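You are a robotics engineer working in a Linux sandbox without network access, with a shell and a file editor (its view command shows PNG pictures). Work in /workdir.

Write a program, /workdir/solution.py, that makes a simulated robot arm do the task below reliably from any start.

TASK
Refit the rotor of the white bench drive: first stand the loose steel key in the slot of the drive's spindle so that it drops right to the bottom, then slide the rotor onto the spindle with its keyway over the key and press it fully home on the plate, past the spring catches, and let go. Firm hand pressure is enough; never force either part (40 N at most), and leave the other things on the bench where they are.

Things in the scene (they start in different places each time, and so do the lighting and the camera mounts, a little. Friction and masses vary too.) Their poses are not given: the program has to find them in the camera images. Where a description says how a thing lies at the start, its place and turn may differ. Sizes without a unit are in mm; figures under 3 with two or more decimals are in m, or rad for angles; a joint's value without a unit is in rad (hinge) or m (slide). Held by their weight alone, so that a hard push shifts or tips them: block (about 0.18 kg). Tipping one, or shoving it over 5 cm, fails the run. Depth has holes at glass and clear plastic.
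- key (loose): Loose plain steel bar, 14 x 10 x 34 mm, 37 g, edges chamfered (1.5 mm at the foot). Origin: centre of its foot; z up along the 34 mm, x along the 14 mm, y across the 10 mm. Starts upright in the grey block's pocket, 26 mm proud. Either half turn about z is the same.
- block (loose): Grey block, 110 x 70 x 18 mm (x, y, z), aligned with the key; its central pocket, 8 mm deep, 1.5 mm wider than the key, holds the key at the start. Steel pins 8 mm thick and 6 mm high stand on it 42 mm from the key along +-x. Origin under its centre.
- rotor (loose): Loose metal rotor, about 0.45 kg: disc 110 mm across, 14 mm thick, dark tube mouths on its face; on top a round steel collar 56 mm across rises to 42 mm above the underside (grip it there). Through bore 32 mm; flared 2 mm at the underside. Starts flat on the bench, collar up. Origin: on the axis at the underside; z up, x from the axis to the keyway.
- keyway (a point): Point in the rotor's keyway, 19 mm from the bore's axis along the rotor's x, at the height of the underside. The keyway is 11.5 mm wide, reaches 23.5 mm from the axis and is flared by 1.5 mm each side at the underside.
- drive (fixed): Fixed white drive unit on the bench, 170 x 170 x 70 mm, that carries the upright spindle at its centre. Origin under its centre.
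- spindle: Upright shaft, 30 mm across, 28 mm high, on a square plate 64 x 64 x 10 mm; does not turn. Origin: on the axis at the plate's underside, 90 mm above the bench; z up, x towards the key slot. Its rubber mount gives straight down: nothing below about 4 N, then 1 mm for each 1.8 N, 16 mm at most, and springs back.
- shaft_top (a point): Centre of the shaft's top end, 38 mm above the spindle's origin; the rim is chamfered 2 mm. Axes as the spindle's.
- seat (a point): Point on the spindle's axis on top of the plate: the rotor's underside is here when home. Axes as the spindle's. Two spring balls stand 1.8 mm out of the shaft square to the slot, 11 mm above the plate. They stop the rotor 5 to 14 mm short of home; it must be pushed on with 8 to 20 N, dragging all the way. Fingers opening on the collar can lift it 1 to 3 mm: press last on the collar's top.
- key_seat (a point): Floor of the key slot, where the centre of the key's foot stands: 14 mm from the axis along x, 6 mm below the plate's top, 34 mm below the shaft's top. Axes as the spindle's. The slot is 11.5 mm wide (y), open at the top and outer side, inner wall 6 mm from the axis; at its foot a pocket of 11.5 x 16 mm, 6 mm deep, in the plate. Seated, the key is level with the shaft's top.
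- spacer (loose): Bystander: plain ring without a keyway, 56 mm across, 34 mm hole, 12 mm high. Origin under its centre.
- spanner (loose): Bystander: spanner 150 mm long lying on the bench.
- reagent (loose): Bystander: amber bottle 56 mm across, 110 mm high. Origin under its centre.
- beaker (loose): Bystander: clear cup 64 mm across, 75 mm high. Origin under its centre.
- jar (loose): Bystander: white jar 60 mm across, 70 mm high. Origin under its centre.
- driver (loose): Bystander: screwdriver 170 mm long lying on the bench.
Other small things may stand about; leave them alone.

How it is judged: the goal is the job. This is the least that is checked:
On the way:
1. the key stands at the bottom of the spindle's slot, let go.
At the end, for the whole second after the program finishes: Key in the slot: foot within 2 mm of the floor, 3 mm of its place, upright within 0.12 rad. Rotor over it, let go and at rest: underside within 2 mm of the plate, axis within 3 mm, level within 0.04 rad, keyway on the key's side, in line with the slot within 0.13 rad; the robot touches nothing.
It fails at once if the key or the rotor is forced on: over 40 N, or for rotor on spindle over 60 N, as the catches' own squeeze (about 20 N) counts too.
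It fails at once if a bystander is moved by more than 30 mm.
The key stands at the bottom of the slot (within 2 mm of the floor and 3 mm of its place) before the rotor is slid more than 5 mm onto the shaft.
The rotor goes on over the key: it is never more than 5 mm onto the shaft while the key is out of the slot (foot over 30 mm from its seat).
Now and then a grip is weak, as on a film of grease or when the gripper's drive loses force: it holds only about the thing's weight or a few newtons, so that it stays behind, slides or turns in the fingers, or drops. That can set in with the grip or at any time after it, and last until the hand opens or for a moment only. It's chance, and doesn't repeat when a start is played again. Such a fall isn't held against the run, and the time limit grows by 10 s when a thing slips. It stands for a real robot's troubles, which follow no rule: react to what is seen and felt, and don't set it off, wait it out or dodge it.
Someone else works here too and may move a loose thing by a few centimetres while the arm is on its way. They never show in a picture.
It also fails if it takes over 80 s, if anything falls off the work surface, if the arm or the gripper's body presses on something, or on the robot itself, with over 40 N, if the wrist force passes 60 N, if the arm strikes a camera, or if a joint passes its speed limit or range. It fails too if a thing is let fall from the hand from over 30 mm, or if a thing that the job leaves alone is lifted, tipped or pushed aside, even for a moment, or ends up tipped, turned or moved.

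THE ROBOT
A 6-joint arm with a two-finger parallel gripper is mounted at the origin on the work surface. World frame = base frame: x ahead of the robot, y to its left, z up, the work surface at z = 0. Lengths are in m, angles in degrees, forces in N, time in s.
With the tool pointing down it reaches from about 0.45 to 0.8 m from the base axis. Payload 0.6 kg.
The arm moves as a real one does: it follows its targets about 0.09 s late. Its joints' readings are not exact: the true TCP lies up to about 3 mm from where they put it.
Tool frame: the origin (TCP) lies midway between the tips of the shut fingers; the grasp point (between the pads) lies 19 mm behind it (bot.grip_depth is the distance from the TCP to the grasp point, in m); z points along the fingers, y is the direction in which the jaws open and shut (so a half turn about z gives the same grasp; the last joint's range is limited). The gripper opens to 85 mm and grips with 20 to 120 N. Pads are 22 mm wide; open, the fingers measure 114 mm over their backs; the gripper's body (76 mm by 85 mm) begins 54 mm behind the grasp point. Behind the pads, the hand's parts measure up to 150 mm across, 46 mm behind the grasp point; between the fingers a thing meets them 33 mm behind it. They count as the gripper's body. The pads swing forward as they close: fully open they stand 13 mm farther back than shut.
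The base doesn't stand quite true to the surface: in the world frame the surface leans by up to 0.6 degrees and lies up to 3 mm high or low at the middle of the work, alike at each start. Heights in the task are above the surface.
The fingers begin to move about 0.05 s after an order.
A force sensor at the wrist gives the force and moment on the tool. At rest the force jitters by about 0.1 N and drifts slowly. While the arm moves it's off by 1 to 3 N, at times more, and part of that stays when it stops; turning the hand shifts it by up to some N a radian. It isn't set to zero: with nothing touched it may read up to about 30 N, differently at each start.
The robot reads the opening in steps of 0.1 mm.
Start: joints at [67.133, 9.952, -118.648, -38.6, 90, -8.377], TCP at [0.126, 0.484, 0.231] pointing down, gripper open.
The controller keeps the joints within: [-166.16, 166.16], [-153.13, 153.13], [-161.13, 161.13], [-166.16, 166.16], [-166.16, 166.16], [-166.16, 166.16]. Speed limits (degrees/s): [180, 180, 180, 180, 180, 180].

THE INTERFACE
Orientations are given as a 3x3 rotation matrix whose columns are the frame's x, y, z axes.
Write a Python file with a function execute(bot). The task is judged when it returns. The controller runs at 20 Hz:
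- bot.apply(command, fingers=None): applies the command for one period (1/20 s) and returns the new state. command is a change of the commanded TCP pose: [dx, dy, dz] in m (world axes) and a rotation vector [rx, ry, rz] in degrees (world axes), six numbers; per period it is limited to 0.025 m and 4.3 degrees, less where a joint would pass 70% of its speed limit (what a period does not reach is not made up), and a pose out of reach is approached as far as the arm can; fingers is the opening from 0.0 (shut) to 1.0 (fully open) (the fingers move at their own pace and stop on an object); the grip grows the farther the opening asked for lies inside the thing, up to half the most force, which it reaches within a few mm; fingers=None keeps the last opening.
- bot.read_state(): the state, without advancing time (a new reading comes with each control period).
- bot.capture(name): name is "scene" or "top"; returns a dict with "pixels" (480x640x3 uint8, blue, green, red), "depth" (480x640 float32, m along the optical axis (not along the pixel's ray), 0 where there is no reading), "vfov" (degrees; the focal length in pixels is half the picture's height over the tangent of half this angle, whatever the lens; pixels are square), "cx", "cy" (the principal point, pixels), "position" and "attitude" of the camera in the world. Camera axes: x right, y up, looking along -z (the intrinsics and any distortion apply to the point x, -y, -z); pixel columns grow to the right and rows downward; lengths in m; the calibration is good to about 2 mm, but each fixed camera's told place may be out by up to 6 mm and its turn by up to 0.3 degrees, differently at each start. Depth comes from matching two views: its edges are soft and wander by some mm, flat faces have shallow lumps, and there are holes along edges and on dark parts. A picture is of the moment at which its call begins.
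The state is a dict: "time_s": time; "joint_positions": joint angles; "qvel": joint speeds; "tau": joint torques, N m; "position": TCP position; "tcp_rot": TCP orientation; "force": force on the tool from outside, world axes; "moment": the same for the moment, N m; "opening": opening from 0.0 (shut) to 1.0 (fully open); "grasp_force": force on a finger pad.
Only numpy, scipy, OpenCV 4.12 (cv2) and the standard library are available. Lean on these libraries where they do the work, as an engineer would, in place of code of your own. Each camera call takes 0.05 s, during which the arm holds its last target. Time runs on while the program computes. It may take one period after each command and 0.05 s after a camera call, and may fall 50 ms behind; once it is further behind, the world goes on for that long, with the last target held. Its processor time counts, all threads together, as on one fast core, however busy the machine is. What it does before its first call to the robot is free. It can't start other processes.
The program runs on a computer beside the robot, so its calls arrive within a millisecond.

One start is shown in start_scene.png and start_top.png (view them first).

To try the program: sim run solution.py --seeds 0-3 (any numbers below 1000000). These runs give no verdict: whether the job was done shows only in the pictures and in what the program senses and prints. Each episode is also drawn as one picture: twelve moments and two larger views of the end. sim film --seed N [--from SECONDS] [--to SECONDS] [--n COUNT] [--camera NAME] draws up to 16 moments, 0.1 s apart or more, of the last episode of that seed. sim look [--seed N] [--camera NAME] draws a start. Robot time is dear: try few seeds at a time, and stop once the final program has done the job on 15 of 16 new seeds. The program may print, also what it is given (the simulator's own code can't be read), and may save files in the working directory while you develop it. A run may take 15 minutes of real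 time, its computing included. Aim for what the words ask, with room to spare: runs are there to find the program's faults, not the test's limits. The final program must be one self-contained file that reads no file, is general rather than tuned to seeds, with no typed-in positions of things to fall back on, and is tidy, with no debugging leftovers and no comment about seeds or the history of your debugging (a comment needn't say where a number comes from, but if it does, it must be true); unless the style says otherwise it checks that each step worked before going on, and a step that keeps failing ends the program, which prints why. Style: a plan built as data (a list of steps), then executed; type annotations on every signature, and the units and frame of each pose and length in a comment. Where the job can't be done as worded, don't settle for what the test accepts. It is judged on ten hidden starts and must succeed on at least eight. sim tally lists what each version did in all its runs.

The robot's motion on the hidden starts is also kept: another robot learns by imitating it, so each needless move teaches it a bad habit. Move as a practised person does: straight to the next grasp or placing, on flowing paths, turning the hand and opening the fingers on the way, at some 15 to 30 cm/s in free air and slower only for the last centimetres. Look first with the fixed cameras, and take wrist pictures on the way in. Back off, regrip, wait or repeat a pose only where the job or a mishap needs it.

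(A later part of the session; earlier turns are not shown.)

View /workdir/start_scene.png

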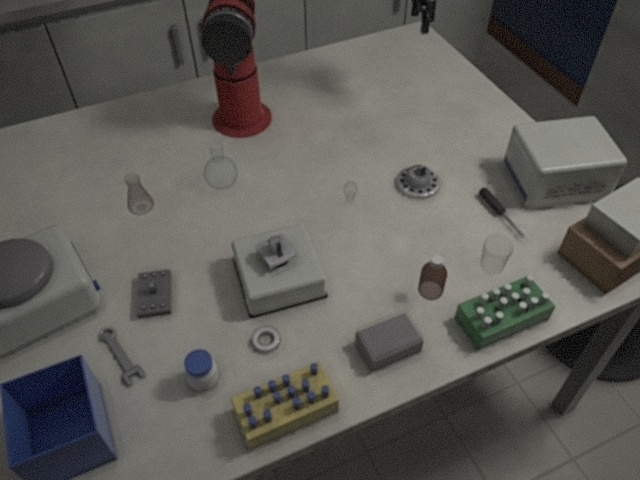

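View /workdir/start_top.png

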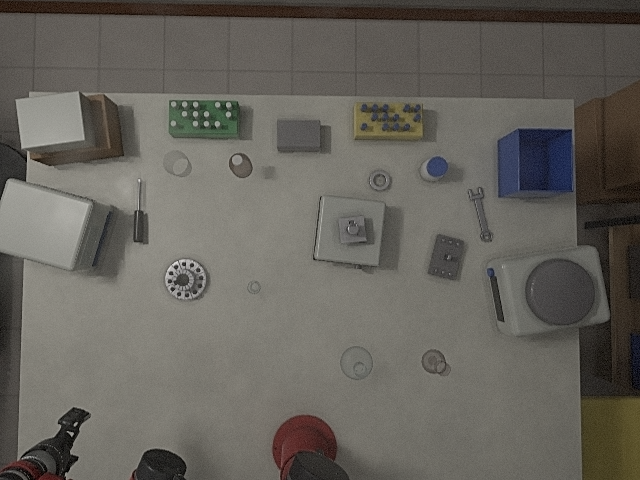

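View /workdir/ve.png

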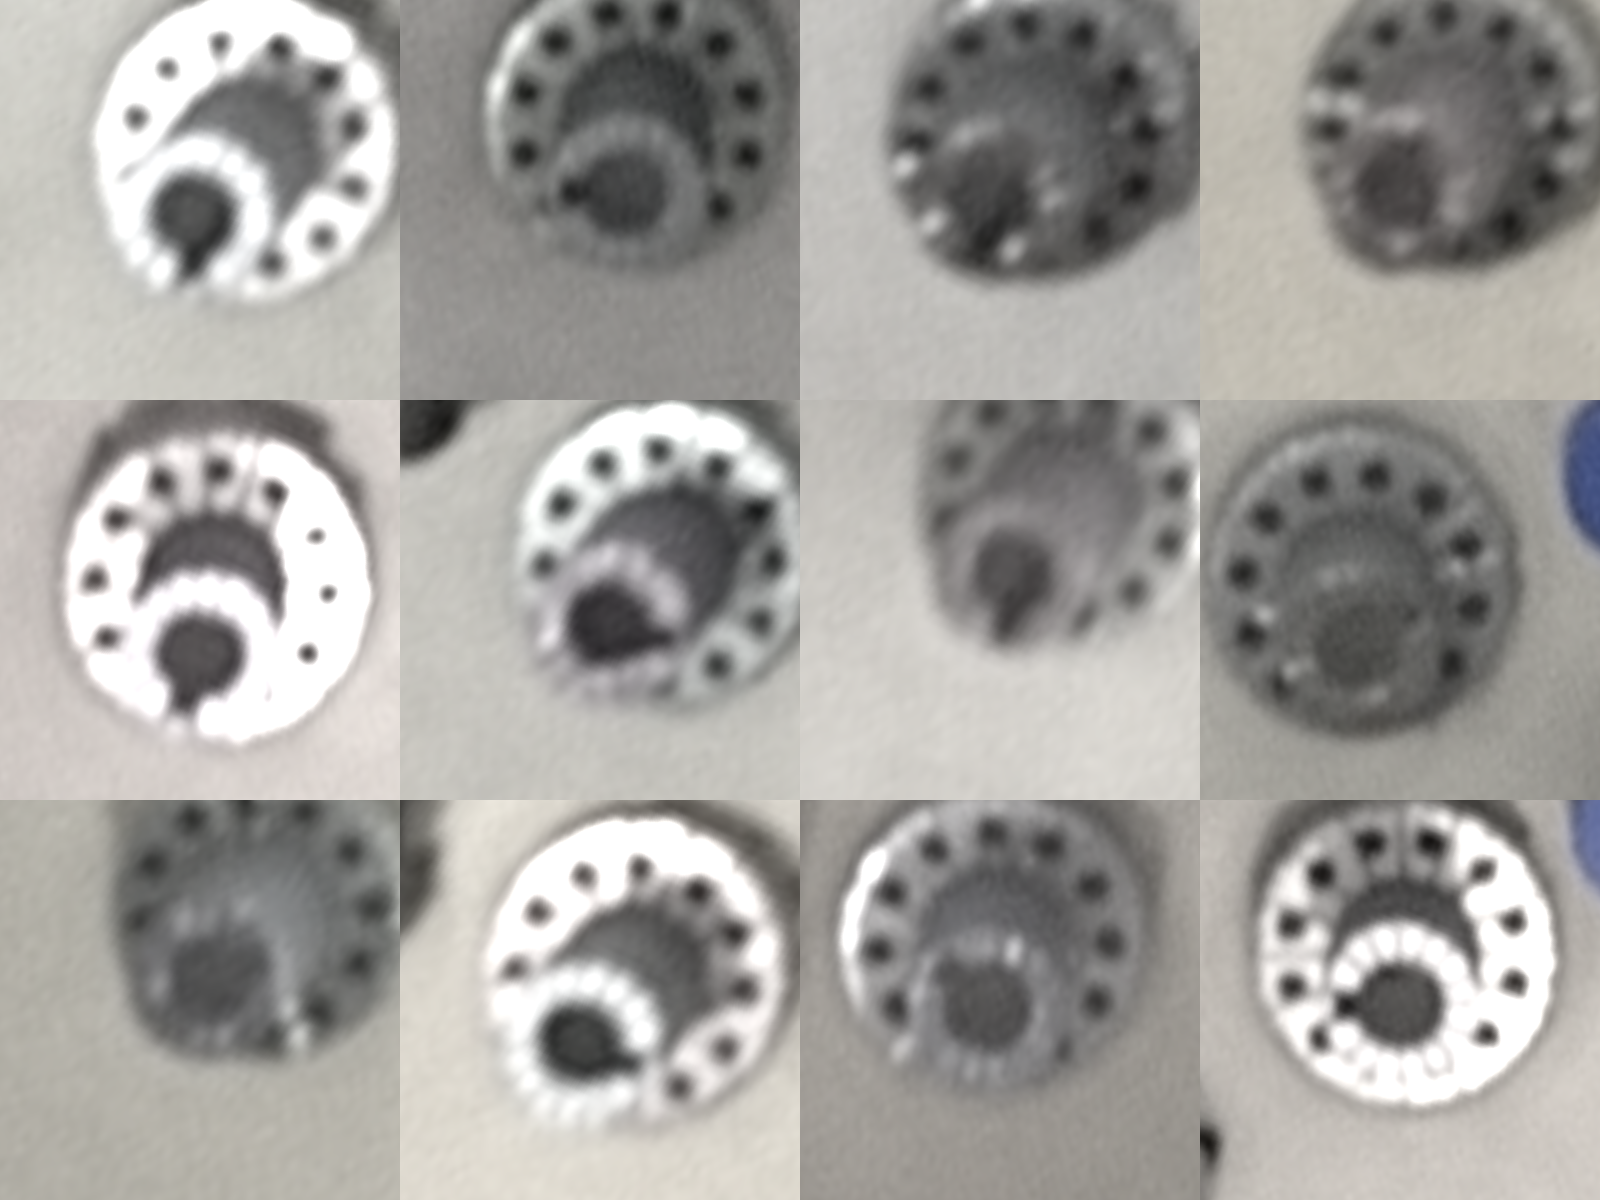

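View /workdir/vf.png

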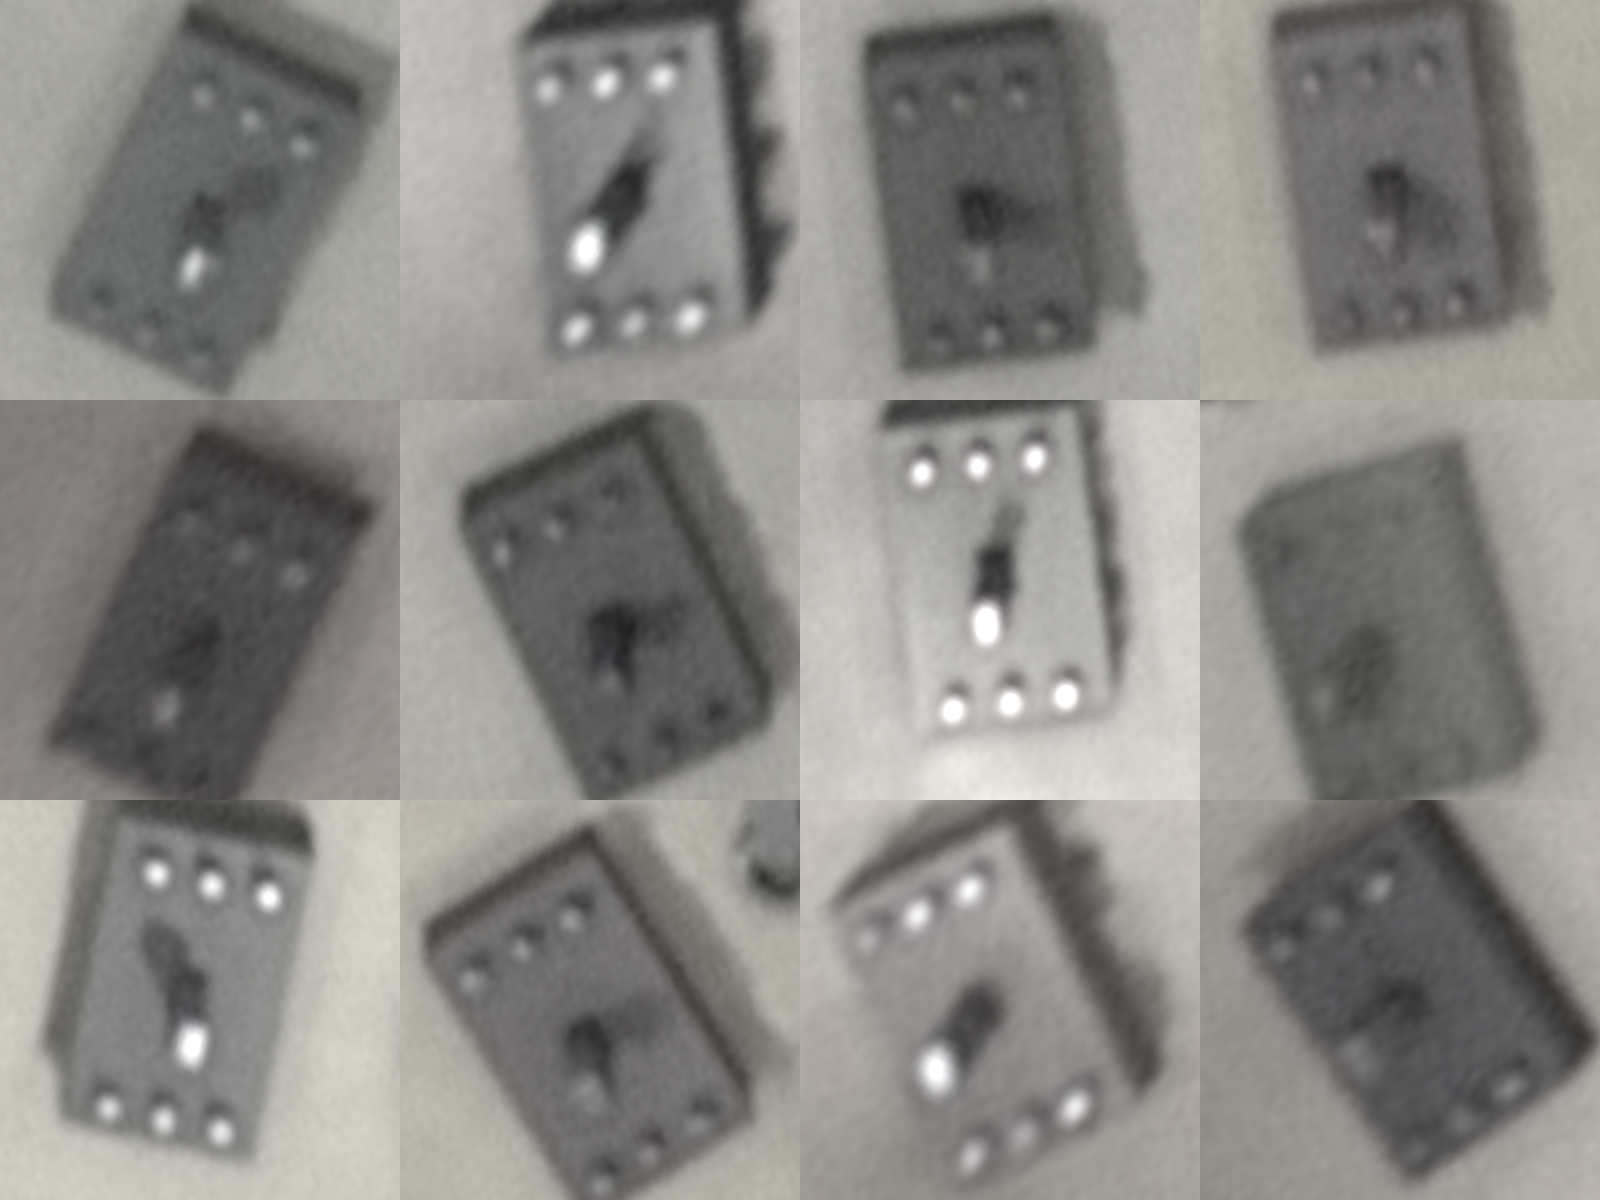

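```bash
cd /workdir; cat > solution.py <<'E'
"""Refit the rotor of the bench drive: key into the spindle's slot, rotor over it, press home.

The top camera finds the parts, and the dark cap on the robot's wrist ties that camera to the
arm's own readings. The last millimetres are done by touch.

Conventions: lengths in m, angles in rad, forces in N and times in s, unless a comment says
otherwise. "World" is the robot's base frame as the arm reads it. "Seen" is the same frame as the
top camera reports it, which may be a centimetre out. A flat pose is (x, y, yaw).
"""
from __future__ import annotations

from collections import deque
from dataclasses import dataclass
from typing import Any, Callable

import cv2
import numpy as np
from scipy import ndimage
from scipy.spatial.transform import Rotation

Array = np.ndarray

# The parts: m, heights above the bench unless a frame is named.
KEY_TOP = 0.044             # key standing in the block
KEY_LENGTH = 0.034
KEY_RADIUS = 0.014          # spindle frame, from the axis to the seated key's centre
PLATE_TOP = 0.100
SHAFT_TOP = 0.128
COLLAR_TOP = 0.042          # rotor frame, above the underside
MOUTH_RADIUS = 0.0413       # rotor frame, circle of the twelve tube mouths
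MOUTH_ANGLES = np.radians(15 + 30 * np.arange(12))  # rotor frame, from the keyway
WORK_MIDDLE = np.array([0.55, 0.0])                 # world xy; the bench is near z = 0 here

# The robot.
PERIOD = 0.05               # s
FULL_OPENING = 0.085        # m between the pads
START_TARGET = np.array([0.1255, 0.4840, 0.2312])   # m, world; the TCP's first commanded place
CAP_HEIGHT = 0.276          # m, tool frame; the wrist cap's face behind the TCP
CAP_RADIUS = 0.032          # m
CAP_DEPTH = 0.012           # m, height of the cap's dark side
WRIST_RANGE = np.radians(150)   # share of the last joint's range that is used
INNER_REACH = 0.42          # m from the base axis; paths are bowed out to this

# How the job is done.
CRUISE, CREEP, FEEL = 0.28, 0.06, 0.025     # m/s: free air, last centimetres, expecting contact
ACCELERATION = 0.7          # m/s^2
TURN_RATE = np.radians(68)  # rad/s
KEY_GRIP = 0.013            # m of the key's top between the pads
ROTOR_GRIP = 0.016          # m, rotor frame; TCP above the underside
PRESS_FORCES = (24.0, 29.0, 31.0)           # N, for the first and any further press
MAX_FAILURES = 3            # of one step


class StepFailed(Exception):
    """A step's check did not hold; the message says why."""


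# ---------------------------------------------------------------- geometry

def wrap(angle: float, period: float = 2 * np.pi) -> float:
    """The equivalent angle nearest to zero (rad)."""
    return (angle + period / 2) % period - period / 2


def heading(yaw: float) -> Array:
    """Horizontal unit vector (x, y) at a yaw (rad)."""
    return np.array([np.cos(yaw), np.sin(yaw)])


def ease(share: Array | float) -> Array:
    """Smooth rise from 0 to 1."""
    share = np.clip(share, 0, 1)
    return share * share * (3 - 2 * share)


def limited(vector: Array, length: float) -> Array:
    """The vector, shortened to the length if it is longer (same unit for both)."""
    return vector * min(1.0, length / max(float(np.linalg.norm(vector)), 1e-12))


def ring(radius: float, z: Array | float, angles: Array) -> Array:
    """Points (m, part frame) on a circle about the z axis."""
    return np.c_[radius * np.cos(angles), radius * np.sin(angles), z + 0 * angles]


def outline(half_x: float, half_y: float, z: float, count: int) -> tuple[Array, Array]:
    """Points (m, part frame) on a level rectangle, side by side, and their outward normals."""
    along = np.linspace(-0.85, 0.85, count)
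    points = [(s * half_x, t * half_y, z) for s in (1, -1) for t in along]
    points += [(t * half_x, s * half_y, z) for s in (1, -1) for t in along]
    normals = np.repeat([(1, 0, 0), (-1, 0, 0), (0, 1, 0), (0, -1, 0)], count, axis=0)
    return np.array(points), normals


# ---------------------------------------------------------------- vision

@dataclass
class Bench:
    """The bench's plane, from the depth image."""
    slope: Array        # dz/dx, dz/dy, seen frame
    depth_bias: float   # m; how much too high the depth image puts it

    def z(self, xy: Array) -> Array:
        """Height (m, seen frame) at xy (m, seen frame)."""
        return (xy - WORK_MIDDLE) @ self.slope


@dataclass
class Lattice:
    """Flat poses around a centre: every yaw with every shift."""
    centre: Array       # m, seen xy
    yaws: Array         # rad, seen frame
    shifts: Array       # m, seen xy, from the centre


class View:
    """One or more top-camera pictures of the same moment, averaged."""

    def __init__(self, shots: list[dict], bench: Bench | None = None) -> None:
        shot = shots[0]
        self.position, self.attitude = shot["position"], shot["attitude"]   # m, seen frame
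        self.principal = np.array([shot["cx"], shot["cy"]])                 # pixels
        rows, columns = shot["depth"].shape
        self.focal = rows / 2 / np.tan(np.radians(shot["vfov"]) / 2)        # pixels
        self.pixels = sum(s["pixels"].astype(np.float32) for s in shots) / len(shots)
        self.grey = np.log(cv2.cvtColor(self.pixels, cv2.COLOR_BGR2GRAY) + 15)
        readings = sum((s["depth"] > 0).astype(np.float32) for s in shots)
        self.depth = sum(s["depth"] for s in shots) / np.maximum(readings, 1)   # m, optical axis
        right = (np.arange(columns) - shot["cx"]) / self.focal
        up = (shot["cy"] - np.arange(rows)[:, None]) / self.focal
        self.x, self.y, self.z = (                                          # m, seen frame
            np.float32(origin) + self.depth * (a * right + b * up - c).astype(np.float32)
            for origin, (a, b, c) in zip(self.position, self.attitude))
        self.bench = bench or self.fit_bench()
        slope_x, slope_y = self.bench.slope.astype(np.float32)
        level = np.float32(self.bench.z(np.zeros(2)) + self.bench.depth_bias)
        self.height = self.z - slope_x * self.x - slope_y * self.y - level  # m above the bench

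    def fit_bench(self) -> Bench:
        """Fit a plane to the bare bench around the middle of the work."""
        cloud = np.stack([a[::4, ::4].ravel() for a in (self.x, self.y, self.z)], axis=1)
        cloud = cloud[(np.abs(cloud - [*WORK_MIDDLE, 0]) < [0.3, 0.6, 0.03]).all(axis=1)]
        terms = np.c_[cloud[:, :2] - WORK_MIDDLE, np.ones(len(cloud))]
        plane = np.array([0, 0, np.median(cloud[:, 2])])
        for tolerance in (0.008, 0.005, 0.004):
            bare = np.abs(terms @ plane - cloud[:, 2]) < tolerance
            plane = np.linalg.lstsq(terms[bare], cloud[bare, 2], rcond=None)[0]
        return Bench(plane[:2], float(plane[2]))

    def project(self, points: Array) -> Array:
        """Pixel (column, row) of points (m, seen frame)."""
        local = (points - self.position) @ self.attitude
        return self.principal + self.focal * local[..., :2] * [1, -1] / -local[..., 2:]

    def image(self, blur: float, hide_above: float | None = None) -> Array:
        """Log brightness blurred by some pixels; NaN where something over a height (m) hides it."""
        image = cv2.GaussianBlur(self.grey, (0, 0), blur)
        if hide_above is not None:
            tall = (self.height > hide_above).astype(np.uint8)  # holes in the depth count as tall
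            tall = cv2.morphologyEx(tall, cv2.MORPH_OPEN, np.ones((6, 6), np.uint8))
            image[cv2.dilate(tall, np.ones((5, 5), np.uint8)) > 0] = np.nan
        return image

    def sample(self, image: Array, poses: Lattice, points: Array) -> Array:
        """The image at points (m, part frame, z above the bench); shape (yaws * shifts, points)."""
        origin = np.r_[poses.centre, self.bench.z(poses.centre)]
        turns = Rotation.from_rotvec(np.outer(poses.yaws, [0, 0, 1])).as_matrix()
        placed = self.project(origin + points @ turns.transpose(0, 2, 1)).astype(np.float32)
        middle = origin + [0, 0, points[:, 2].mean()]
        shifted = middle + np.c_[poses.shifts, np.zeros(len(poses.shifts))]
        moved = (self.project(shifted) - self.project(middle)).astype(np.float32)
        columns, rows = ((placed[:, None, :, k] + moved[None, :, None, k]).reshape(-1, len(points))
                         for k in (0, 1))
        return cv2.remap(image, columns, rows, cv2.INTER_LINEAR, borderMode=cv2.BORDER_REPLICATE)


def at_pose(pose: Array) -> Lattice:
    """The lattice of one flat pose (m and rad, seen frame)."""
    return Lattice(pose[:2], pose[2:], np.zeros((1, 2)))


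def best_pose(score: Callable[[Lattice], Array], pose: Array, reach: float, step: float,
              turn: float = 0.0, turn_step: float = 1.0, levels: int = 1) -> Array:
    """Coarse-to-fine search about a flat pose (seen frame); reach, step in m; turns in rad."""
    for _ in range(levels):
        line = np.arange(-round(reach / step), round(reach / step) + 1) * step
        turns = np.arange(-round(turn / turn_step), round(turn / turn_step) + 1) * turn_step
        poses = Lattice(pose[:2], pose[2] + turns, np.dstack(np.meshgrid(line, line)).reshape(-1, 2))
        yaw, shift = divmod(int(np.argmax(score(poses))), len(poses.shifts))
        pose = np.r_[poses.centre + poses.shifts[shift], poses.yaws[yaw]]
        reach, step, turn, turn_step = step, step / 2, min(turn, turn_step), turn_step / 2
    return pose


class Relief:
    """Heights above the bench on a grid, for rough finding and for clearance."""
    CELL = 0.004                            # m
    CORNER = np.array([0.2, -0.6])          # m, seen xy
    SHAPE = (175, 300)

    def __init__(self, view: View) -> None:
        rows = ((view.x - self.CORNER[0]) // self.CELL).astype(int)
        columns = ((view.y - self.CORNER[1]) // self.CELL).astype(int)
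        inside = ((view.depth > 0) & (rows >= 0) & (rows < self.SHAPE[0])
                  & (columns >= 0) & (columns < self.SHAPE[1]))
        cells = np.ravel_multi_index((rows[inside], columns[inside]), self.SHAPE)
        size = self.SHAPE[0] * self.SHAPE[1]
        total = np.bincount(cells, view.height[inside], size)
        count = np.maximum(np.bincount(cells, minlength=size), 1)
        self.heights = (total / count).reshape(self.SHAPE).astype(np.float32)   # m

    def at(self, xy: Array) -> Array:
        """Heights (m above the bench) at points (m, seen xy)."""
        cells = ((xy - self.CORNER) / self.CELL - 0.5).T
        return ndimage.map_coordinates(self.heights, cells, order=1, mode="nearest")

    def find(self, shape: Callable[[Array, Array], Array], half: float, yaws: Array) -> Array:
        """Flat pose (seen frame) where a shape, height over part x and y (m), fits best."""
        cells = round(half / self.CELL)
        x, y = np.mgrid[-cells:cells + 1, -cells:cells + 1] * self.CELL
        found = []
        for yaw in yaws:
            cos, sin = heading(yaw)
            template = shape(cos * x + sin * y, cos * y - sin * x).astype(np.float32)
            misfit = cv2.matchTemplate(self.heights, ndimage.gaussian_filter(template, 1.5),
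                                       cv2.TM_SQDIFF)
            least, _, (column, row), _ = cv2.minMaxLoc(misfit)
            xy = self.CORNER + (np.array([row, column]) + cells + 0.5) * self.CELL
            found.append((least, *xy, yaw))
        return np.array(min(found)[1:])


def spindle_shape(x: Array, y: Array) -> Array:
    """Height (m) of the drive's middle over x, y (m, spindle frame)."""
    radius = np.hypot(x, y)
    return np.select([radius < 0.015, radius < 0.036], [SHAFT_TOP, PLATE_TOP], 0.070)


def rotor_shape(x: Array, y: Array) -> Array:
    """Height (m) of the rotor over x, y (m, rotor frame)."""
    radius = np.hypot(x, y)
    return np.select([radius < 0.016, radius < 0.028, radius < 0.055], [0, COLLAR_TOP, 0.014], 0)


def block_shape(x: Array, y: Array) -> Array:
    """Height (m) of the block over x, y (m, block frame)."""
    return 0.018 * ((np.abs(x) < 0.055) & (np.abs(y) < 0.035))


@dataclass
class Model:
    """A loose part as the camera sees it: pairs of a lighter and a darker point."""
    name: str
    light: Array        # m, part frame, z above the bench
    dark: Array         # m, part frame, z above the bench
    shape: Callable[[Array, Array], Array]
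    yaws: Array         # rad; turns at which the shape is tried
    turn: float         # rad; how far to either side the yaw is searched
    contrast: float     # least mean contrast of a true match

    def contrasts(self, view: View, image: Array, poses: Lattice) -> Array:
        """Contrast of each pair, squeezed into -1..1; NaN where it is hidden."""
        step = view.sample(image, poses, self.light) - view.sample(image, poses, self.dark)
        return step / (np.abs(step) + 0.5)

    def fit(self, view: View, guess: Array, reach: float) -> tuple[Array, float, float]:
        """Flat pose (seen frame) within a reach (m) of a guess, its contrast and share in sight."""
        def score_on(image: Array) -> Callable[[Lattice], Array]:
            return lambda poses: cv2.patchNaNs(self.contrasts(view, image, poses), 0).sum(axis=1)

        soft, sharp = view.image(1.1, 0.06), view.image(0.7, 0.06)
        pose = best_pose(score_on(soft), guess, reach, 0.004, self.turn, np.radians(5))
        pose = best_pose(score_on(sharp), pose, 0.004, 0.002, np.radians(5), np.radians(2.5), 4)
        contrasts = self.contrasts(view, sharp, at_pose(pose))
        in_sight = np.isfinite(contrasts)
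        return pose, float(contrasts[in_sight].sum() / max(in_sight.sum(), 1)), float(in_sight.mean())


def block_model() -> Model:
    """The block: darker than the bench around it, with six bright pins."""
    edge, normals = outline(0.055, 0.035, 0.018, 6)
    pins = np.repeat([(x, y, 0.024) for x in (-0.042, 0.042) for y in (-0.02, 0, 0.02)], 4, axis=0)
    beside = np.tile(ring(0.0055, 0, np.arange(4) * np.pi / 2), (6, 1))
    return Model("block", np.r_[edge + 0.002 * normals, pins], np.r_[edge - 0.002 * normals, pins + beside],
                 block_shape, np.radians(np.arange(-90, 90, 15)), np.radians(30), 0.12)


def rotor_model() -> Model:
    """The rotor: twelve dark mouths, each against the metal on three sides."""
    metal = [ring(MOUTH_RADIUS, 0.014, MOUTH_ANGLES + side * np.pi / 12) for side in (-1, 1)]
    metal.append(ring(0.050, 0.014, MOUTH_ANGLES))
    mouths = np.tile(ring(MOUTH_RADIUS, 0.014, MOUTH_ANGLES), (3, 1))
    return Model("rotor", np.vstack(metal), mouths, rotor_shape, np.zeros(1), np.radians(15), 0.35)


BLOCK, ROTOR = block_model(), rotor_model()


def turn_to_keyway(view: View, pose: Array) -> Array | None:
    """The rotor's flat pose (seen frame) turned to the gap between mouths that has the keyway."""
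    poses = Lattice(pose[:2], pose[2] + np.arange(12) * np.pi / 6, np.zeros((1, 2)))
    notch = np.array([(x, y, COLLAR_TOP) for x in (0.018, 0.0205) for y in (-0.003, 0, 0.003)])
    shade = view.sample(view.image(0.5, 0.06), poses, notch).mean(axis=1)
    darkness = np.median(shade) + (np.roll(shade, 1) + np.roll(shade, -1)) / 4 - 1.5 * shade
    darkness -= np.median(darkness)
    second, first = np.sort(darkness)[-2:]
    if not first > max(0.12, 1.6 * second):
        return None
    return np.r_[pose[:2], wrap(poses.yaws[np.argmax(darkness)])]


def find_spindle(view: View, relief: Relief) -> Array:
    """Flat pose (seen frame) of the spindle, from its square plate, round shaft and dark slot."""
    image = view.image(0.5)
    edge, normals = outline(0.032, 0.032, PLATE_TOP, 10)
    arc = np.radians(np.linspace(40, 320, 20))
    across = (-0.003, 0, 0.003)
    slot = np.array([(x, y, z) for y in across for x, z in
                     ((0.009, SHAFT_TOP), (0.012, SHAFT_TOP), (0.012, PLATE_TOP), (0.018, PLATE_TOP))])
    around = np.array([(x, y, z) for y in across for x, z in ((0.003, SHAFT_TOP), (0.025, PLATE_TOP))]
                      + [(x, y, z) for y in (-0.009, 0.009)
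                         for x, z in ((0.009, SHAFT_TOP), (0.020, PLATE_TOP))])

    def slot_contrast(poses: Lattice) -> Array:
        return view.sample(image, poses, around).mean(axis=1) - view.sample(image, poses, slot).mean(axis=1)

    def score(poses: Lattice) -> Array:
        steps = (view.sample(image, poses, edge + 0.0015 * normals)
                 - view.sample(image, poses, edge - 0.0015 * normals))
        plate = np.sqrt(np.abs(steps.reshape(len(steps), 8, -1).mean(axis=2))).mean(axis=1)
        rim = (view.sample(image, poses, ring(0.012, SHAFT_TOP, arc))
               - view.sample(image, poses, ring(0.016, SHAFT_TOP, arc)))
        return 2 * plate + np.clip(rim, -0.3, 0.3).mean(axis=1) + 0.6 * slot_contrast(poses)

    pose = relief.find(spindle_shape, 0.08, np.zeros(1))
    pose = best_pose(score, pose, 0.012, 0.002, np.pi, np.radians(10))
    pose = best_pose(score, pose, 0.002, 0.001, np.radians(9), np.radians(3), 4)
    if slot_contrast(at_pose(pose))[0] < 0.15:
        raise StepFailed("the spindle's slot is not to be seen")
    return np.r_[pose[:2], wrap(pose[2])]


def cap_offset(view: View, state: dict) -> Array | None:
    """Seen minus world xy (m) of the wrist cap, or None if its rim is unclear."""
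    centre = state["position"] - CAP_HEIGHT * state["tcp_rot"][:, 2]    # m, world
    angles = np.linspace(0, 2 * np.pi, 60, endpoint=False)
    facing = ring(1, 0, angles) @ (view.position - centre) > 0          # here the side shows
    z = centre[2] - view.bench.z(centre[:2]) - CAP_DEPTH * facing
    red = cv2.GaussianBlur(view.pixels[..., 2], (0, 0), 0.6)            # the red arm is bright in it

    def score(poses: Lattice) -> Array:
        rise = (view.sample(red, poses, ring(CAP_RADIUS + 0.0015, z, angles))
                - view.sample(red, poses, ring(CAP_RADIUS - 0.0015, z, angles)))
        return np.sqrt(np.maximum(rise, 0)).mean(axis=1)

    pose = best_pose(score, np.r_[centre[:2], 0], 0.018, 0.002, levels=5)
    return pose[:2] - centre[:2] if score(at_pose(pose))[0] > 3.5 else None


# ---------------------------------------------------------------- motion

def arch(span: float, heights: tuple[float, float, float], straight: tuple[float, float]) -> Array:
    """Up, across and down with rounded corners, as points (m along the way, m world z).

    span: horizontal distance (m). heights: world z (m) of start, crossing and end.
    straight: upright stretches (m) kept at the start and at the end.
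    """
    start, crossing, end = heights
    corners = np.array([(0, max(start, crossing)), (span, max(end, crossing))])
    along = (corners[1] - corners[0]) * min(0.5, 0.14 / max(span, 1e-6))
    t = np.linspace(0, 1, 60)[:, None]
    bends = [((0, min(start + straight[0], corners[0, 1])), corners[0], corners[0] + along),
             (corners[1] - along, corners[1], (span, min(end + straight[1], corners[1, 1])))]
    curves = [(1 - t) ** 2 * a + 2 * t * (1 - t) * b + t ** 2 * c for a, b, c in bends]
    rough = np.vstack([(0, start), *curves, (span, end)])
    length = np.r_[0, np.cumsum(np.linalg.norm(np.diff(rough, axis=0), axis=1) + 1e-9)]
    even = np.linspace(0, length[-1], max(int(length[-1] / 0.002), 8))
    return np.c_[np.interp(even, length, rough[:, 0]), np.interp(even, length, rough[:, 1])]


def timetable(path: Array, yaws: Array, slow: tuple[float, float], end_speed: float) -> Array:
    """Times (s) for evenly spaced points (m) and their yaws (rad).

    slow: stretches (m) at the start and the end taken at creeping speed. end_speed in m/s.
    """
    step = max(float(np.linalg.norm(np.diff(path, axis=0), axis=1).max()), 1e-5)
    done = np.arange(len(path)) * step
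    bend = np.linalg.norm(np.gradient(np.gradient(path, step, axis=0), step, axis=0), axis=1)
    speed = np.minimum(np.sqrt(ACCELERATION / (bend + 1e-6)), CRUISE)
    speed = np.minimum(speed, TURN_RATE / (np.abs(np.gradient(yaws, step)) + 1e-6))
    creeping = (done < slow[0]) | (done > done[-1] - slow[1])
    speed[creeping] = np.minimum(speed[creeping], CREEP)
    speed[0], speed[-1] = 0.0, end_speed
    reachable = speed ** 2 + 2 * ACCELERATION * np.abs(done[:, None] - done)
    speed = np.sqrt(reachable.min(axis=1))
    return np.r_[0, np.cumsum(2 * step / (speed[1:] + speed[:-1]))]


class Arm:
    """The commanded pose of the downward-pointing hand, and what the hand feels."""

    def __init__(self, bot: Any) -> None:
        self.bot = bot
        self.state = bot.read_state()
        self.target = START_TARGET.copy()       # m, world; commanded TCP
        self.yaw = float(np.arctan2(*self.state["tcp_rot"][1::-1, 0]))  # rad, world; tool x
        self.opening = FULL_OPENING             # m, commanded
        self.forces = deque([self.state["force"]], maxlen=6)            # N, world; latest readings
        self.zero = self.state["force"]         # N, world; the reading with nothing touched
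        self.held: tuple[str, float] | None = None      # what is carried, and its least width (m)

    @property
    def position(self) -> Array:
        """TCP as read (m, world)."""
        return self.state["position"]

    @property
    def width(self) -> float:
        """Gap between the pads as read (m)."""
        return self.state["opening"] * FULL_OPENING

    @property
    def force(self) -> Array:
        """Force on the tool (N, world) since the last tare."""
        return self.state["force"] - self.zero

    def tare(self) -> None:
        """Take the latest readings as no force."""
        self.zero = np.mean(self.forces, axis=0)

    def step(self, target: Array, yaw: float | None = None) -> None:
        """One period towards a TCP target (m, world) and yaw (rad, world)."""
        move = limited(target - self.target, 0.024)
        turn = 0.0 if yaw is None else float(np.clip(yaw - self.yaw, -0.072, 0.072))
        self.state = self.bot.apply([*move, 0, 0, np.degrees(turn)], self.opening / FULL_OPENING)
        self.target, self.yaw = self.target + move, self.yaw + turn
        self.forces.append(self.state["force"])
        if self.held and self.width < self.held[1]:
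            name, self.held = self.held[0], None
            raise StepFailed(f"the {name} slipped out of the fingers")

    def hold(self, duration: float) -> None:
        """Stay for a time (s)."""
        for _ in range(round(duration / PERIOD)):
            self.step(self.target)

    def glide(self, move: Array, duration: float, opening: float | None = None) -> None:
        """A short smooth move (m, world) in a time (s), changing the opening (m) on the way."""
        start, was = self.target, self.opening
        count = round(duration / PERIOD)
        for share in np.arange(1, count + 1) / count:
            self.opening = was if opening is None else was + (opening - was) * share
            self.step(start + ease(share) * np.asarray(move))

    def grip(self, opening: float, duration: float) -> None:
        """Move the fingers to an opening (m) in a time (s) and wait until they stand."""
        self.glide(np.zeros(3), duration, opening)
        for _ in range(12):
            before = self.width
            self.hold(PERIOD)
            if abs(self.width - before) < 0.0004:
                break

    def travel(self, goal: Callable[[], Array], yaw: Callable[[], float], crossing: float,
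               straight: tuple[float, float], slow: tuple[float, float] = (0.0, 0.0),
               end_speed: float = 0.0, opening: float | None = None,
               look: Callable[[], None] | None = None, blind: float = 0.0) -> None:
        """Fly an arch to a goal (m, world) and yaw (rad, world), both of which may change underway.

        crossing: world z (m) to cross at. straight, slow, end_speed: see arch and timetable.
        opening (m) is taken on the way. look takes a picture now and then, the last one
        `blind` (m) short of the goal.
        """
        start, start_yaw, start_opening = self.target, self.yaw, self.opening
        end, end_yaw = goal(), yaw()
        middle = (start[:2] + end[:2]) / 2
        span = float(np.linalg.norm(end[:2] - start[:2]))
        bow = middle * max(0.0, INNER_REACH / np.linalg.norm(middle) - 1) * (span > 0.3)
        path = arch(span, (start[2], crossing, end[2]), straight)
        done = np.r_[0, np.cumsum(np.linalg.norm(np.diff(path, axis=0), axis=1))]
        free = np.interp(done, [min(straight[0], done[-1] / 4), max(done[-1] - straight[1], done[-1] * 0.75)],
                         [0, 1])
        turned = ndimage.uniform_filter1d(free, max(len(free) // 12, 1), mode="nearest")
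        times = timetable(path, turned * (end_yaw - start_yaw), slow, end_speed)
        last_look = float(np.interp(done[-1] - blind, done, times))
        looks = list(np.arange(last_look, 0.3, -0.45)[:4]) if look else []
        self.tare()
        clock = 0.0
        while clock < times[-1]:
            clock += PERIOD
            pause = bool(looks) and clock >= looks[-1]
            now = clock + pause * PERIOD / 2    # a picture holds the target for a period: lead it
            end = np.r_[end[:2] + limited(0.5 * (goal() - end)[:2], 0.005), end[2]]
            end_yaw += float(np.clip(yaw() - end_yaw, -0.04, 0.04))
            share = np.interp(now, times, path[:, 0]) / span if span > 1e-6 else now / times[-1]
            xy = start[:2] + share * (end[:2] - start[:2]) + 4 * share * (1 - share) * bow
            turn = np.interp(now, times, turned)
            if opening is not None:
                self.opening = start_opening + (opening - start_opening) * min(1.0, 2 * turn)
            self.step(np.r_[xy, np.interp(now, times, path[:, 1])], start_yaw + turn * (end_yaw - start_yaw))
            if np.linalg.norm(self.force) > 13:
                self.step(self.position + [0, 0, 0.004])
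                raise StepFailed("the hand ran into something")
            if pause:
                looks.pop()
                look()
                clock += PERIOD

    def give_way(self) -> Array:
        """Sideways step (m, world xy) that eases a sideways force."""
        sideways = self.force[:2]
        return limited(0.00022 * (sideways - limited(sideways, 1.0)), 0.0012)

    def feel_down(self, floor: float, force: float, speed: float = FEEL,
                  drift: Callable[[], Array] | None = None) -> bool:
        """Sink at a speed (m/s), giving way sideways, until a force (N) pushes back.

        Returns False if the TCP reaches the floor (m, world z) first. drift adds a step
        (m, world xy) to each period.
        """
        while self.position[2] > floor:
            sideways = self.give_way() + (drift() if drift else 0)
            self.step(self.target + np.r_[sideways, -speed * PERIOD])
            if self.force[2] > force:
                return True
        return False

    def unload(self, force: float) -> float:
        """Rise until less than a force (N) pushes back; returns the TCP's world z (m) there."""
        for _ in range(60):
            rise = np.clip(0.00016 * (self.force[2] - force), 0.0003, 0.002)
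            self.step(self.target + np.r_[self.give_way(), rise])
            if self.force[2] < force:
                return float(self.position[2])
        raise StepFailed("the hand does not come free")


def tip_setback(width: float) -> float:
    """How far (m) the fingertips stand behind the TCP at an opening (m)."""
    return 0.013 * (width / FULL_OPENING) ** 2.6


# ---------------------------------------------------------------- the job

class Job:
    """What is known of the scene, and the steps that act on it."""

    def __init__(self, bot: Any) -> None:
        self.bot = bot
        self.arm = Arm(bot)
        self.bench: Bench | None = None
        self.relief: Relief | None = None
        self.poses: dict[str, Array] = {}       # flat poses of the loose parts, seen frame
        self.spindle = np.zeros(3)              # flat pose, seen frame
        self.offsets: deque[Array] = deque(maxlen=2)    # m; seen minus world xy, latest first out
        self.axis = np.zeros(2)                 # m, world xy; the spindle's axis as felt
        self.lift = 0.0                         # m; felt minus expected world z at the shaft's top
        self.grip_turn = 0.0                    # rad; the hand's yaw minus the held part's
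        self.grip_height = 0.0                  # m; TCP above the held part's underside
        self.presses = 0

    # -------- looking

    def look(self, count: int = 1) -> View:
        """Take a number of top pictures."""
        return View([self.bot.capture("top") for _ in range(count)], self.bench)

    def calibrate(self) -> View:
        """Take a picture, and learn from the wrist cap how far out the camera is around the hand."""
        state = self.bot.read_state()
        view = self.look()
        offset = cap_offset(view, state)
        if offset is not None:
            self.offsets.append(offset)
        return view

    def world(self, xy: Array, height: float) -> Array:
        """World point (m) for a seen xy (m) near the hand and a height (m) above the bench."""
        offset = np.mean(self.offsets, axis=0) if self.offsets else 0
        return np.r_[xy - offset, self.bench.z(xy) + self.lift + height]

    def accept(self, model: Model, view: View, pose: Array, contrast: float, in_sight: float) -> bool:
        """Keep a fitted flat pose (seen frame) if enough of the part shows to be sure of it."""
        if contrast < model.contrast or in_sight < 0.55:
            return False
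        pose = turn_to_keyway(view, pose) if model is ROTOR else pose
        if pose is not None:
            self.poses[model.name] = pose
        return pose is not None

    def find(self, model: Model, view: View) -> None:
        """Search the whole bench for a part."""
        guess = self.relief.find(model.shape, 0.06, model.yaws)
        if not self.accept(model, view, *model.fit(view, guess, 0.016)):
            raise StepFailed(f"the {model.name} is not to be seen standing on the bench")

    def watch(self, model: Model) -> None:
        """Calibrate, and follow a part in case somebody moves it."""
        view = self.calibrate()
        known = self.poses[model.name]
        pose, contrast, in_sight = model.fit(view, known, 0.06)
        moved = (np.linalg.norm(pose[:2] - known[:2]) > 0.004
                 or abs(wrap(pose[2] - known[2], np.pi / 6)) > 0.08)
        if not moved or self.accept(model, view, pose, contrast, in_sight):
            return
        there = model.contrasts(view, view.image(0.7, 0.06), at_pose(known))
        there = there[np.isfinite(there)]
        if len(there) > 0.15 * len(model.dark) and there.mean() < max(model.contrast, contrast / 2):
            raise StepFailed(f"the {model.name} has been moved")

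    def survey(self) -> None:
        """Find the bench, the spindle, the block and the rotor."""
        view = self.look(2)
        self.bench, self.relief = view.bench, Relief(view)
        self.spindle = find_spindle(view, self.relief)
        self.find(BLOCK, view)
        self.find(ROTOR, view)

    def look_again(self, model: Model) -> None:
        """Swing the arm out of the camera's way and find a part anew."""
        arm = self.arm
        arm.grip(max(arm.opening, arm.width + 0.012), 0.15)
        bearing = float(np.arctan2(arm.position[1], arm.position[0]))
        side = np.sign(self.poses[model.name][1])
        aside = np.r_[0.5 * heading(np.clip(bearing + side * 0.42, -1.3, 1.3)), 0.23]   # m, world
        yaw = arm.yaw
        arm.travel(lambda: aside, lambda: yaw, aside[2], (0.06, 0.0))
        view = self.look(2)
        self.relief = Relief(view)
        self.find(model, view)

    def look_for_key(self) -> None:
        """Find the block with the key again."""
        self.look_again(BLOCK)

    def look_for_rotor(self) -> None:
        """Find the rotor again."""
        self.look_again(ROTOR)

    # -------- the key

    def reachable(self, yaw: float, xy: Array) -> bool:
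        """Whether the last joint allows a hand yaw (rad, world) at an xy (m, world)."""
        joints = np.radians(self.arm.state["joint_positions"])
        x, y = self.arm.position[:2]
        base = joints[0] + np.arctan2(xy[1], xy[0]) - np.arctan2(y, x)
        return abs(base - yaw) < WRIST_RANGE

    def pick_key(self) -> None:
        """Grip the top of the key across its thickness."""
        arm = self.arm
        slot_yaw = wrap(self.spindle[2], np.pi)
        self.grip_turn = slot_yaw + wrap(self.poses["block"][2] - slot_yaw, np.pi) - self.poses["block"][2]
        arm.travel(lambda: self.world(self.poses["block"][:2], KEY_TOP - KEY_GRIP),
                   lambda: self.poses["block"][2] + self.grip_turn, 0.16, (0.03, 0.04), slow=(0, 0.018),
                   opening=0.034, look=lambda: self.watch(BLOCK), blind=0.045)
        arm.grip(0.0, 0.4)
        if not 0.005 < arm.width < 0.012:
            raise StepFailed(f"the fingers closed to {arm.width * 1000:.1f} mm, not on the key")
        arm.held = ("key", 0.004)

    def enter_slot(self) -> None:
        """Carry the key over and lower it into the slot until the fingertips meet the shaft."""
        arm = self.arm
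        outward, across = heading(self.spindle[2]), heading(self.spindle[2] + np.pi / 2)
        foot = KEY_LENGTH - KEY_GRIP            # m below the TCP
        margin = 0.002                          # m; aim clear of the slot's inner wall
        aim = self.spindle[:2] + (KEY_RADIUS + margin) * outward        # m, seen xy
        arm.travel(lambda: self.world(aim, SHAFT_TOP + foot + 0.008), lambda: wrap(self.spindle[2], np.pi),
                   0.185, (0.04, 0.012), slow=(0.008, 0.01), end_speed=FEEL, look=self.calibrate, blind=0.015)
        level = self.world(aim, SHAFT_TOP)      # m, world; over the slot, level with the shaft's top
        arm.glide(np.r_[level[:2] - arm.target[:2], -0.003], 0.2)
        arm.tare()
        for sideways in (0.003, -0.003, 0.006, -0.006, None):
            if not arm.feel_down(level[2] + foot - 0.008, 3.0):
                break
            arm.unload(1.5)
            arm.glide([0, 0, 0.003], 0.15)
            if sideways is None:
                raise StepFailed("the key does not go into the slot")
            arm.glide(np.r_[level[:2] + sideways * across + 0.001 * outward - arm.target[:2], 0], 0.25)
        self.sink_key(level[2])
        self.axis = level[:2] - (KEY_RADIUS + margin) * outward
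        self.axis += across * ((arm.position[:2] - level[:2]) @ across)

    def sink_key(self, top: float) -> None:
        """Lower the key along the slot's inner wall; top is the shaft's expected world z (m)."""
        arm = self.arm
        outward = heading(self.spindle[2])

        def towards_wall() -> Array:
            return -outward * 0.0005 * np.clip(1 - arm.force[:2] @ outward / 1.5, 0, 1)

        if not arm.feel_down(top - 0.010, 3.5, drift=towards_wall):
            raise StepFailed("the fingertips did not meet the shaft")
        self.lift += arm.unload(2.5) - top
        arm.glide(np.r_[0.0008 * outward, 0.001], 0.1)

    def drop_key(self) -> None:
        """Let the key drop; shutting the fingers over the shaft then shows if it stands proud."""
        arm = self.arm
        arm.held = None
        arm.grip(0.017, 0.2)
        arm.hold(0.1)
        arm.grip(0.002, 0.15)
        if arm.width > 0.005:
            arm.grip(0.0, 0.1)
            arm.glide([0, 0, 0.004], 0.2)
            self.sink_key(self.world(self.spindle[:2], SHAFT_TOP)[2])
            raise StepFailed("the key stands proud of the shaft")

    # -------- the rotor

    def crowding(self, xy: Array, yaw: float) -> float:
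        """How far (m) neighbours reach into the open hand at a seen xy (m) and yaw (rad)."""
        out, wide = (a.ravel() for a in np.meshgrid([-0.085, -0.075, -0.065, 0.065, 0.075, 0.085],
                                                    [-0.02, 0, 0.02]))     # m, tool y and x
        points = xy + np.outer(out, heading(yaw + np.pi / 2)) + np.outer(wide, heading(yaw))
        room = np.interp(np.abs(out), [0.065, 0.085], [0.035, 0.07])       # m above the bench
        return max(0.0, float((self.relief.at(points) - room).max()))

    def choose_rotor_grip(self) -> float:
        """Hand yaw minus rotor yaw (rad): in range at both ends, clear, jaws square to the keyway."""
        rotor = self.poses["rotor"]
        options = []
        for eighth in range(-12, 13):
            yaw = rotor[2] + eighth * np.pi / 4
            final = self.final_yaw(yaw, eighth * np.pi / 4)
            if self.reachable(yaw, rotor[:2]) and final is not None:
                cost = (abs(yaw - self.arm.yaw) + abs(final - yaw) + 1.2 * abs(np.sin(eighth * np.pi / 4))
                        + 150 * self.crowding(rotor[:2], yaw))
                options.append((cost, eighth * np.pi / 4))
        return min(options)[1]

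    def final_yaw(self, yaw: float, grip_turn: float) -> float | None:
        """Nearest reachable hand yaw (rad, world) that lines a gripped rotor up with the slot."""
        nearest = yaw + wrap(self.spindle[2] + grip_turn - yaw)
        options = [nearest + turns * 2 * np.pi for turns in (0, 1, -1)]
        return next((option for option in options if self.reachable(option, self.axis)), None)

    def pick_rotor(self) -> None:
        """Grip the rotor low on its collar."""
        arm = self.arm
        self.grip_turn = self.choose_rotor_grip()
        planned = self.poses["rotor"][2] + self.grip_turn       # rad, world
        arm.travel(lambda: self.world(self.poses["rotor"][:2], ROTOR_GRIP),
                   lambda: planned + wrap(self.poses["rotor"][2] + self.grip_turn - planned, np.pi / 2),
                   0.16, (0.008, 0.06), slow=(0, 0.028), opening=0.078,
                   look=lambda: self.watch(ROTOR), blind=0.06)
        self.grip_turn = arm.yaw - self.poses["rotor"][2]
        self.grip_height = arm.target[2] - self.world(self.poses["rotor"][:2], 0)[2]
        arm.grip(0.042, 0.45)
        if not 0.051 < arm.width < 0.060:
            raise StepFailed(f"the fingers closed to {arm.width * 1000:.1f} mm, not on the collar")
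        arm.held = ("rotor", 0.048)

    def thread_rotor(self) -> None:
        """Carry the rotor over and lower it on shaft and key until the catches stop it."""
        arm = self.arm
        yaw = self.final_yaw(arm.yaw, self.grip_turn)
        if yaw is None:
            raise StepFailed("the wrist cannot turn the keyway to the slot")
        level = np.r_[self.axis, self.world(self.spindle[:2], SHAFT_TOP)[2] + self.grip_height]  # m, world
        arm.travel(lambda: level + [0, 0, 0.009], lambda: yaw, level[2] + 0.035, (0.07, 0.012),
                   slow=(0.006, 0.01), end_speed=FEEL)
        arm.glide([0, 0, -0.003], 0.2)
        arm.tare()
        outward, across = heading(self.spindle[2]), heading(self.spindle[2] + np.pi / 2)
        for x, y in ((0, 0.003), (0, -0.003), (0.004, 0), (-0.004, 0), (0, 0.006), (0, -0.006), (0, 0)):
            arm.feel_down(level[2] - 0.034, 7.0)
            if arm.position[2] < level[2] - 0.011:
                return
            arm.unload(1.5)
            arm.glide([0, 0, level[2] + 0.004 - arm.position[2]], 0.2)
            arm.glide(np.r_[level[:2] + x * outward + y * across - arm.target[:2], 0], 0.25)
        raise StepFailed("the rotor does not go onto the shaft")

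    def release_rotor(self) -> None:
        """Let go, and bring the fingertips over the collar's rim."""
        arm = self.arm
        arm.held = None
        self.axis = arm.position[:2].copy()
        clear = arm.position[2] - self.grip_height + COLLAR_TOP + 0.008     # m, world z
        arm.grip(0.066, 0.2)
        arm.glide(np.r_[self.axis, clear] - arm.target, 0.45)
        arm.glide([0, 0, 0], 0.25, 0.038)

    def press_home(self) -> None:
        """Press on the collar's top, then check the height at which it lets the fingers go."""
        arm = self.arm
        force = PRESS_FORCES[min(self.presses, len(PRESS_FORCES) - 1)]
        self.presses += 1
        home = self.world(self.spindle[:2], PLATE_TOP + COLLAR_TOP)[2] - tip_setback(0.038)  # m, world z
        arm.tare()
        if not (arm.feel_down(home - 0.022, force - 6, 0.035) and arm.feel_down(home - 0.022, force - 1, 0.012)):
            raise StepFailed("the fingertips did not meet the collar")
        arm.hold(0.2)
        short = arm.unload(2.5) - home
        if short > 0.0015:
            arm.glide([0, 0, 0.003], 0.3)
            raise StepFailed(f"the rotor stands {short * 1000:.1f} mm short of home")

    def withdraw(self) -> None:
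        """Lift the hand clear."""
        self.arm.glide([0, 0, 0.05], 0.55)


@dataclass
class Step:
    """One step of the plan; a remedy is run only when another step falls back on it."""
    name: str
    action: Callable[[Job], None]
    fallback: str
    remedy: bool = False


PLAN = [
    Step("survey", Job.survey, fallback="survey"),
    Step("look for the key", Job.look_for_key, fallback="look for the key", remedy=True),
    Step("pick the key", Job.pick_key, fallback="look for the key"),
    Step("enter the slot", Job.enter_slot, fallback="look for the key"),
    Step("drop the key", Job.drop_key, fallback="drop the key"),
    Step("look for the rotor", Job.look_for_rotor, fallback="look for the rotor", remedy=True),
    Step("pick the rotor", Job.pick_rotor, fallback="look for the rotor"),
    Step("thread the rotor", Job.thread_rotor, fallback="look for the rotor"),
    Step("release the rotor", Job.release_rotor, fallback="release the rotor"),
    Step("press home", Job.press_home, fallback="press home"),
    Step("withdraw", Job.withdraw, fallback="withdraw"),
]


def execute(bot: Any) -> None:
    """Run the plan. A failed step falls back; one that keeps failing ends the program."""
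    job = Job(bot)
    names = [step.name for step in PLAN]
    failures = dict.fromkeys(names, 0)
    index, falling_back = 0, False
    while index < len(PLAN):
        step = PLAN[index]
        try:
            if falling_back or not step.remedy:
                step.action(job)
            index, falling_back = index + 1, False
        except StepFailed as reason:
            failures[step.name] += 1
            print(f"{step.name}: {reason}")
            if failures[step.name] >= MAX_FAILURES:
                print(f"Stopped: '{step.name}' failed {MAX_FAILURES} times.")
                return
            index, falling_back = names.index(step.fallback), True
    print("The key is seated and the rotor is home.")
E
cat > devtail.txt <<'E'

# ---- dev logging
import pickle as _pk
_exec=execute
class _Bot:
    def __init__(s,b): s.b=b;s.log=[];s.shots=[];s.job=None;s.name=''
    def read_state(s): return s.b.read_state()
    def apply(s,c,f=None):
        st=s.b.apply(c,f);a=s.job.arm
        s.log.append((s.name,a.target+np.array(c[:3]),a.yaw,a.opening,st,a.zero.copy()));return st
    def capture(s,n):
        st=s.b.read_state();c=s.b.capture(n);s.shots.append((s.name,st,c));return c
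def execute(bot):
    np.set_printoptions(precision=4,suppress=True,linewidth=200)
    B=_Bot(bot)
    oi=Job.__init__
    def ini(j,b): oi(j,b);B.job=j
    Job.__init__=ini
    for st in PLAN:
        def w(j,st=st,act=st.action):
            B.name=st.name
            try: return act(j)
            finally:
                a=j.arm
                print('%5.2f %-18s p%s yaw%.0f F%s w%.1f g%.0f off%s lift%.1f'%(a.state['time_s'],st.name,(a.position*1e3).round(1),np.degrees(a.yaw),a.force.round(1),a.width*1e3,a.state['grasp_force'],(np.array(j.offsets)*1e3).round(1).tolist(),j.lift*1e3))
        st.action=w
    ou=Arm.unload
    def un(a,f):
        F=a.force.copy();z=ou(a,f);print('      unload from',F.round(1),'z %.1f'%(z*1e3),(a.position*1e3).round(1));return z
    Arm.unload=un
    try: _exec(B)
    finally:
        j=B.job;print(j.spindle,j.poses,j.bench)
        tag='%05d'%(int(B.shots[0][2]['position'][0]*1e7)%100000);print('tag',tag)
        B.capture('top');B.capture('scene')
        _pk.dump((B.log,B.shots,j.spindle,j.poses),open('data/r%s.pkl'%tag,'wb'))
E
cat > dev.sh <<'E'
cat solution.py devtail.txt > dev.py; sim run dev.py --seeds $1
E
cat > t.py <<'E'
import solution as S, pickle,glob,numpy as np,time
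np.set_printoptions(precision=4,suppress=True,linewidth=200)
for fn in sorted(glob.glob('data/g*')):
    d=pickle.load(open(fn,'rb'));t=time.process_time()
    v=S.View(d['top'][:2]);R=S.Relief(v);sp=S.find_spindle(v,R)
    b=S.BLOCK.fit(v,R.find(S.block_shape,.06,S.BLOCK.yaws),.016);r=S.ROTOR.fit(v,R.find(S.rotor_shape,.06,S.ROTOR.yaws),.016)
    print(sp,b[0],np.round(b[1:],2),S.turn_to_keyway(v,r[0]),np.round(r[1:],2),round(time.process_time()-t,3))
for fn in sorted(glob.glob('data/e*')):
    sh=pickle.load(open(fn,'rb'))[4];v0=S.View([sh[0][2]]);b=S.BLOCK.fit(v0,S.Relief(v0).find(S.block_shape,.06,S.BLOCK.yaws),.016)
    for s in sh[1:5]:
        t=time.process_time();v=S.View([s[2]],v0.bench);o=S.cap_offset(v,s[1]);q=S.BLOCK.fit(v,b[0],.06)
        print(s[0],o,q[0]-b[0],np.round(q[1:],2),round(time.process_time()-t,3))
E
OPENBLAS_NUM_THREADS=1 python3 t.py
```

```text
[ 0.4841  0.0593 -0.0262] [ 0.52   -0.2917 -0.4691] [0.25 1.  ] [0.4613 0.345  3.1089] [0.76 1.  ] 0.049
[0.5665 0.0554 0.1222] [0.4973 0.2503 0.24  ] [0.13 1.  ] [ 0.4028 -0.2342  1.5544] [0.74 1.  ] 0.045
[ 0.6094 -0.0301 -0.6261] [ 0.522  -0.3127  0.1364] [0.28 1.  ] [0.421  0.2028 2.9562] [0.75 1.  ] 0.037
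[ 0.5955 -0.079  -0.2967] [ 0.485  -0.3187  0.1527] [0.2 1. ] [ 0.4313  0.3028 -0.2236] [0.74 1.  ] 0.039
[ 0.5666  0.0619 -0.5432] [ 0.4735  0.2745 -0.4418] [0.34 1.  ] [ 0.4505 -0.1667  2.8143] [0.76 1.  ] 0.037
[ 0.4724  0.1355 -0.5629] [ 0.389  -0.291   0.4418] [0.31 1.  ] [ 0.487   0.3195 -1.8326] [0.76 1.  ] 0.041
[ 0.5074  0.0503 -0.2269] [ 0.5805 -0.2167  0.1418] [0.23 1.  ] [0.33   0.3645 3.0325] [0.71 1.  ] 0.037
[ 0.6375 -0.0584  0.1876] [0.474  0.3625 0.2891] [0.28 1.  ] [ 0.5393 -0.3947 -0.9272] [0.74 1.  ] 0.037
[ 0.5464 -0.0091  0.0131] [ 0.573  -0.3845 -0.2018] [0.25 1.  ] [ 0.4643  0.3193 -1.2435] [0.76 1.  ] 0.038
[ 0.6623 -0.0602  0.5563] [ 0.5253 -0.3863  0.5563] [0.21 1.  ] [ 0.4813  0.3335 -1.9253] [0.75 1.  ] 0.04
[ 0.506  -0.0902  0.168 ] [0.4125 0.2955 0.4472] [0.2 1. ] [ 0.5018 -0.281   0.8236] [0.72 1.  ] 0.042
[ 0.5024 -0.1164 -0.613 ] [0.4885 0.3655 0.5945] [0.32 1.  ] [ 0.6392 -0.2875  1.5817] [0.74 1.  ] 0.041
way [0.005 0.001] [-0.0002 -0.0005 -0.0109] [0.25 1.  ] 0.019
high [0.003 0.002] [0.0018 0.0025 0.0709] [0.31 0.38] 0.02
above [0.003 0.002] [0.0098 0.012  0.3545] [0.2  0.38] 0.02
at [0.0031 0.0021] [ 0.0533 -0.0632 -0.3382] [0.12 0.5 ] 0.02
way [-0.0065  0.0044] [-0.009   0.0098 -0.0164] [0.22 1.  ] 0.016
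high [-0.0063  0.0053] [ 0.0008 -0.0005  0.0109] [0.16 0.92] 0.016
above [-0.0073  0.0057] [-0.0062 -0.005  -0.1254] [0.16 0.83] 0.016
at [-0.0071  0.0061] [-0.008   0.0097 -0.0164] [0.31 0.54] 0.016
way [0.0034 0.0016] [0. 0. 0.] [0.27 1.  ] 0.017
high [ 0.002  -0.0008] [ 0.0002  0.0012 -0.0218] [0.32 0.65] 0.017
above [ 0.0018 -0.0006] [-0.0002  0.0025 -0.0382] [0.33 0.44] 0.017
at [ 0.0018 -0.001 ] [ 0.0018  0.0013 -0.0055] [0.33 0.31] 0.016
```

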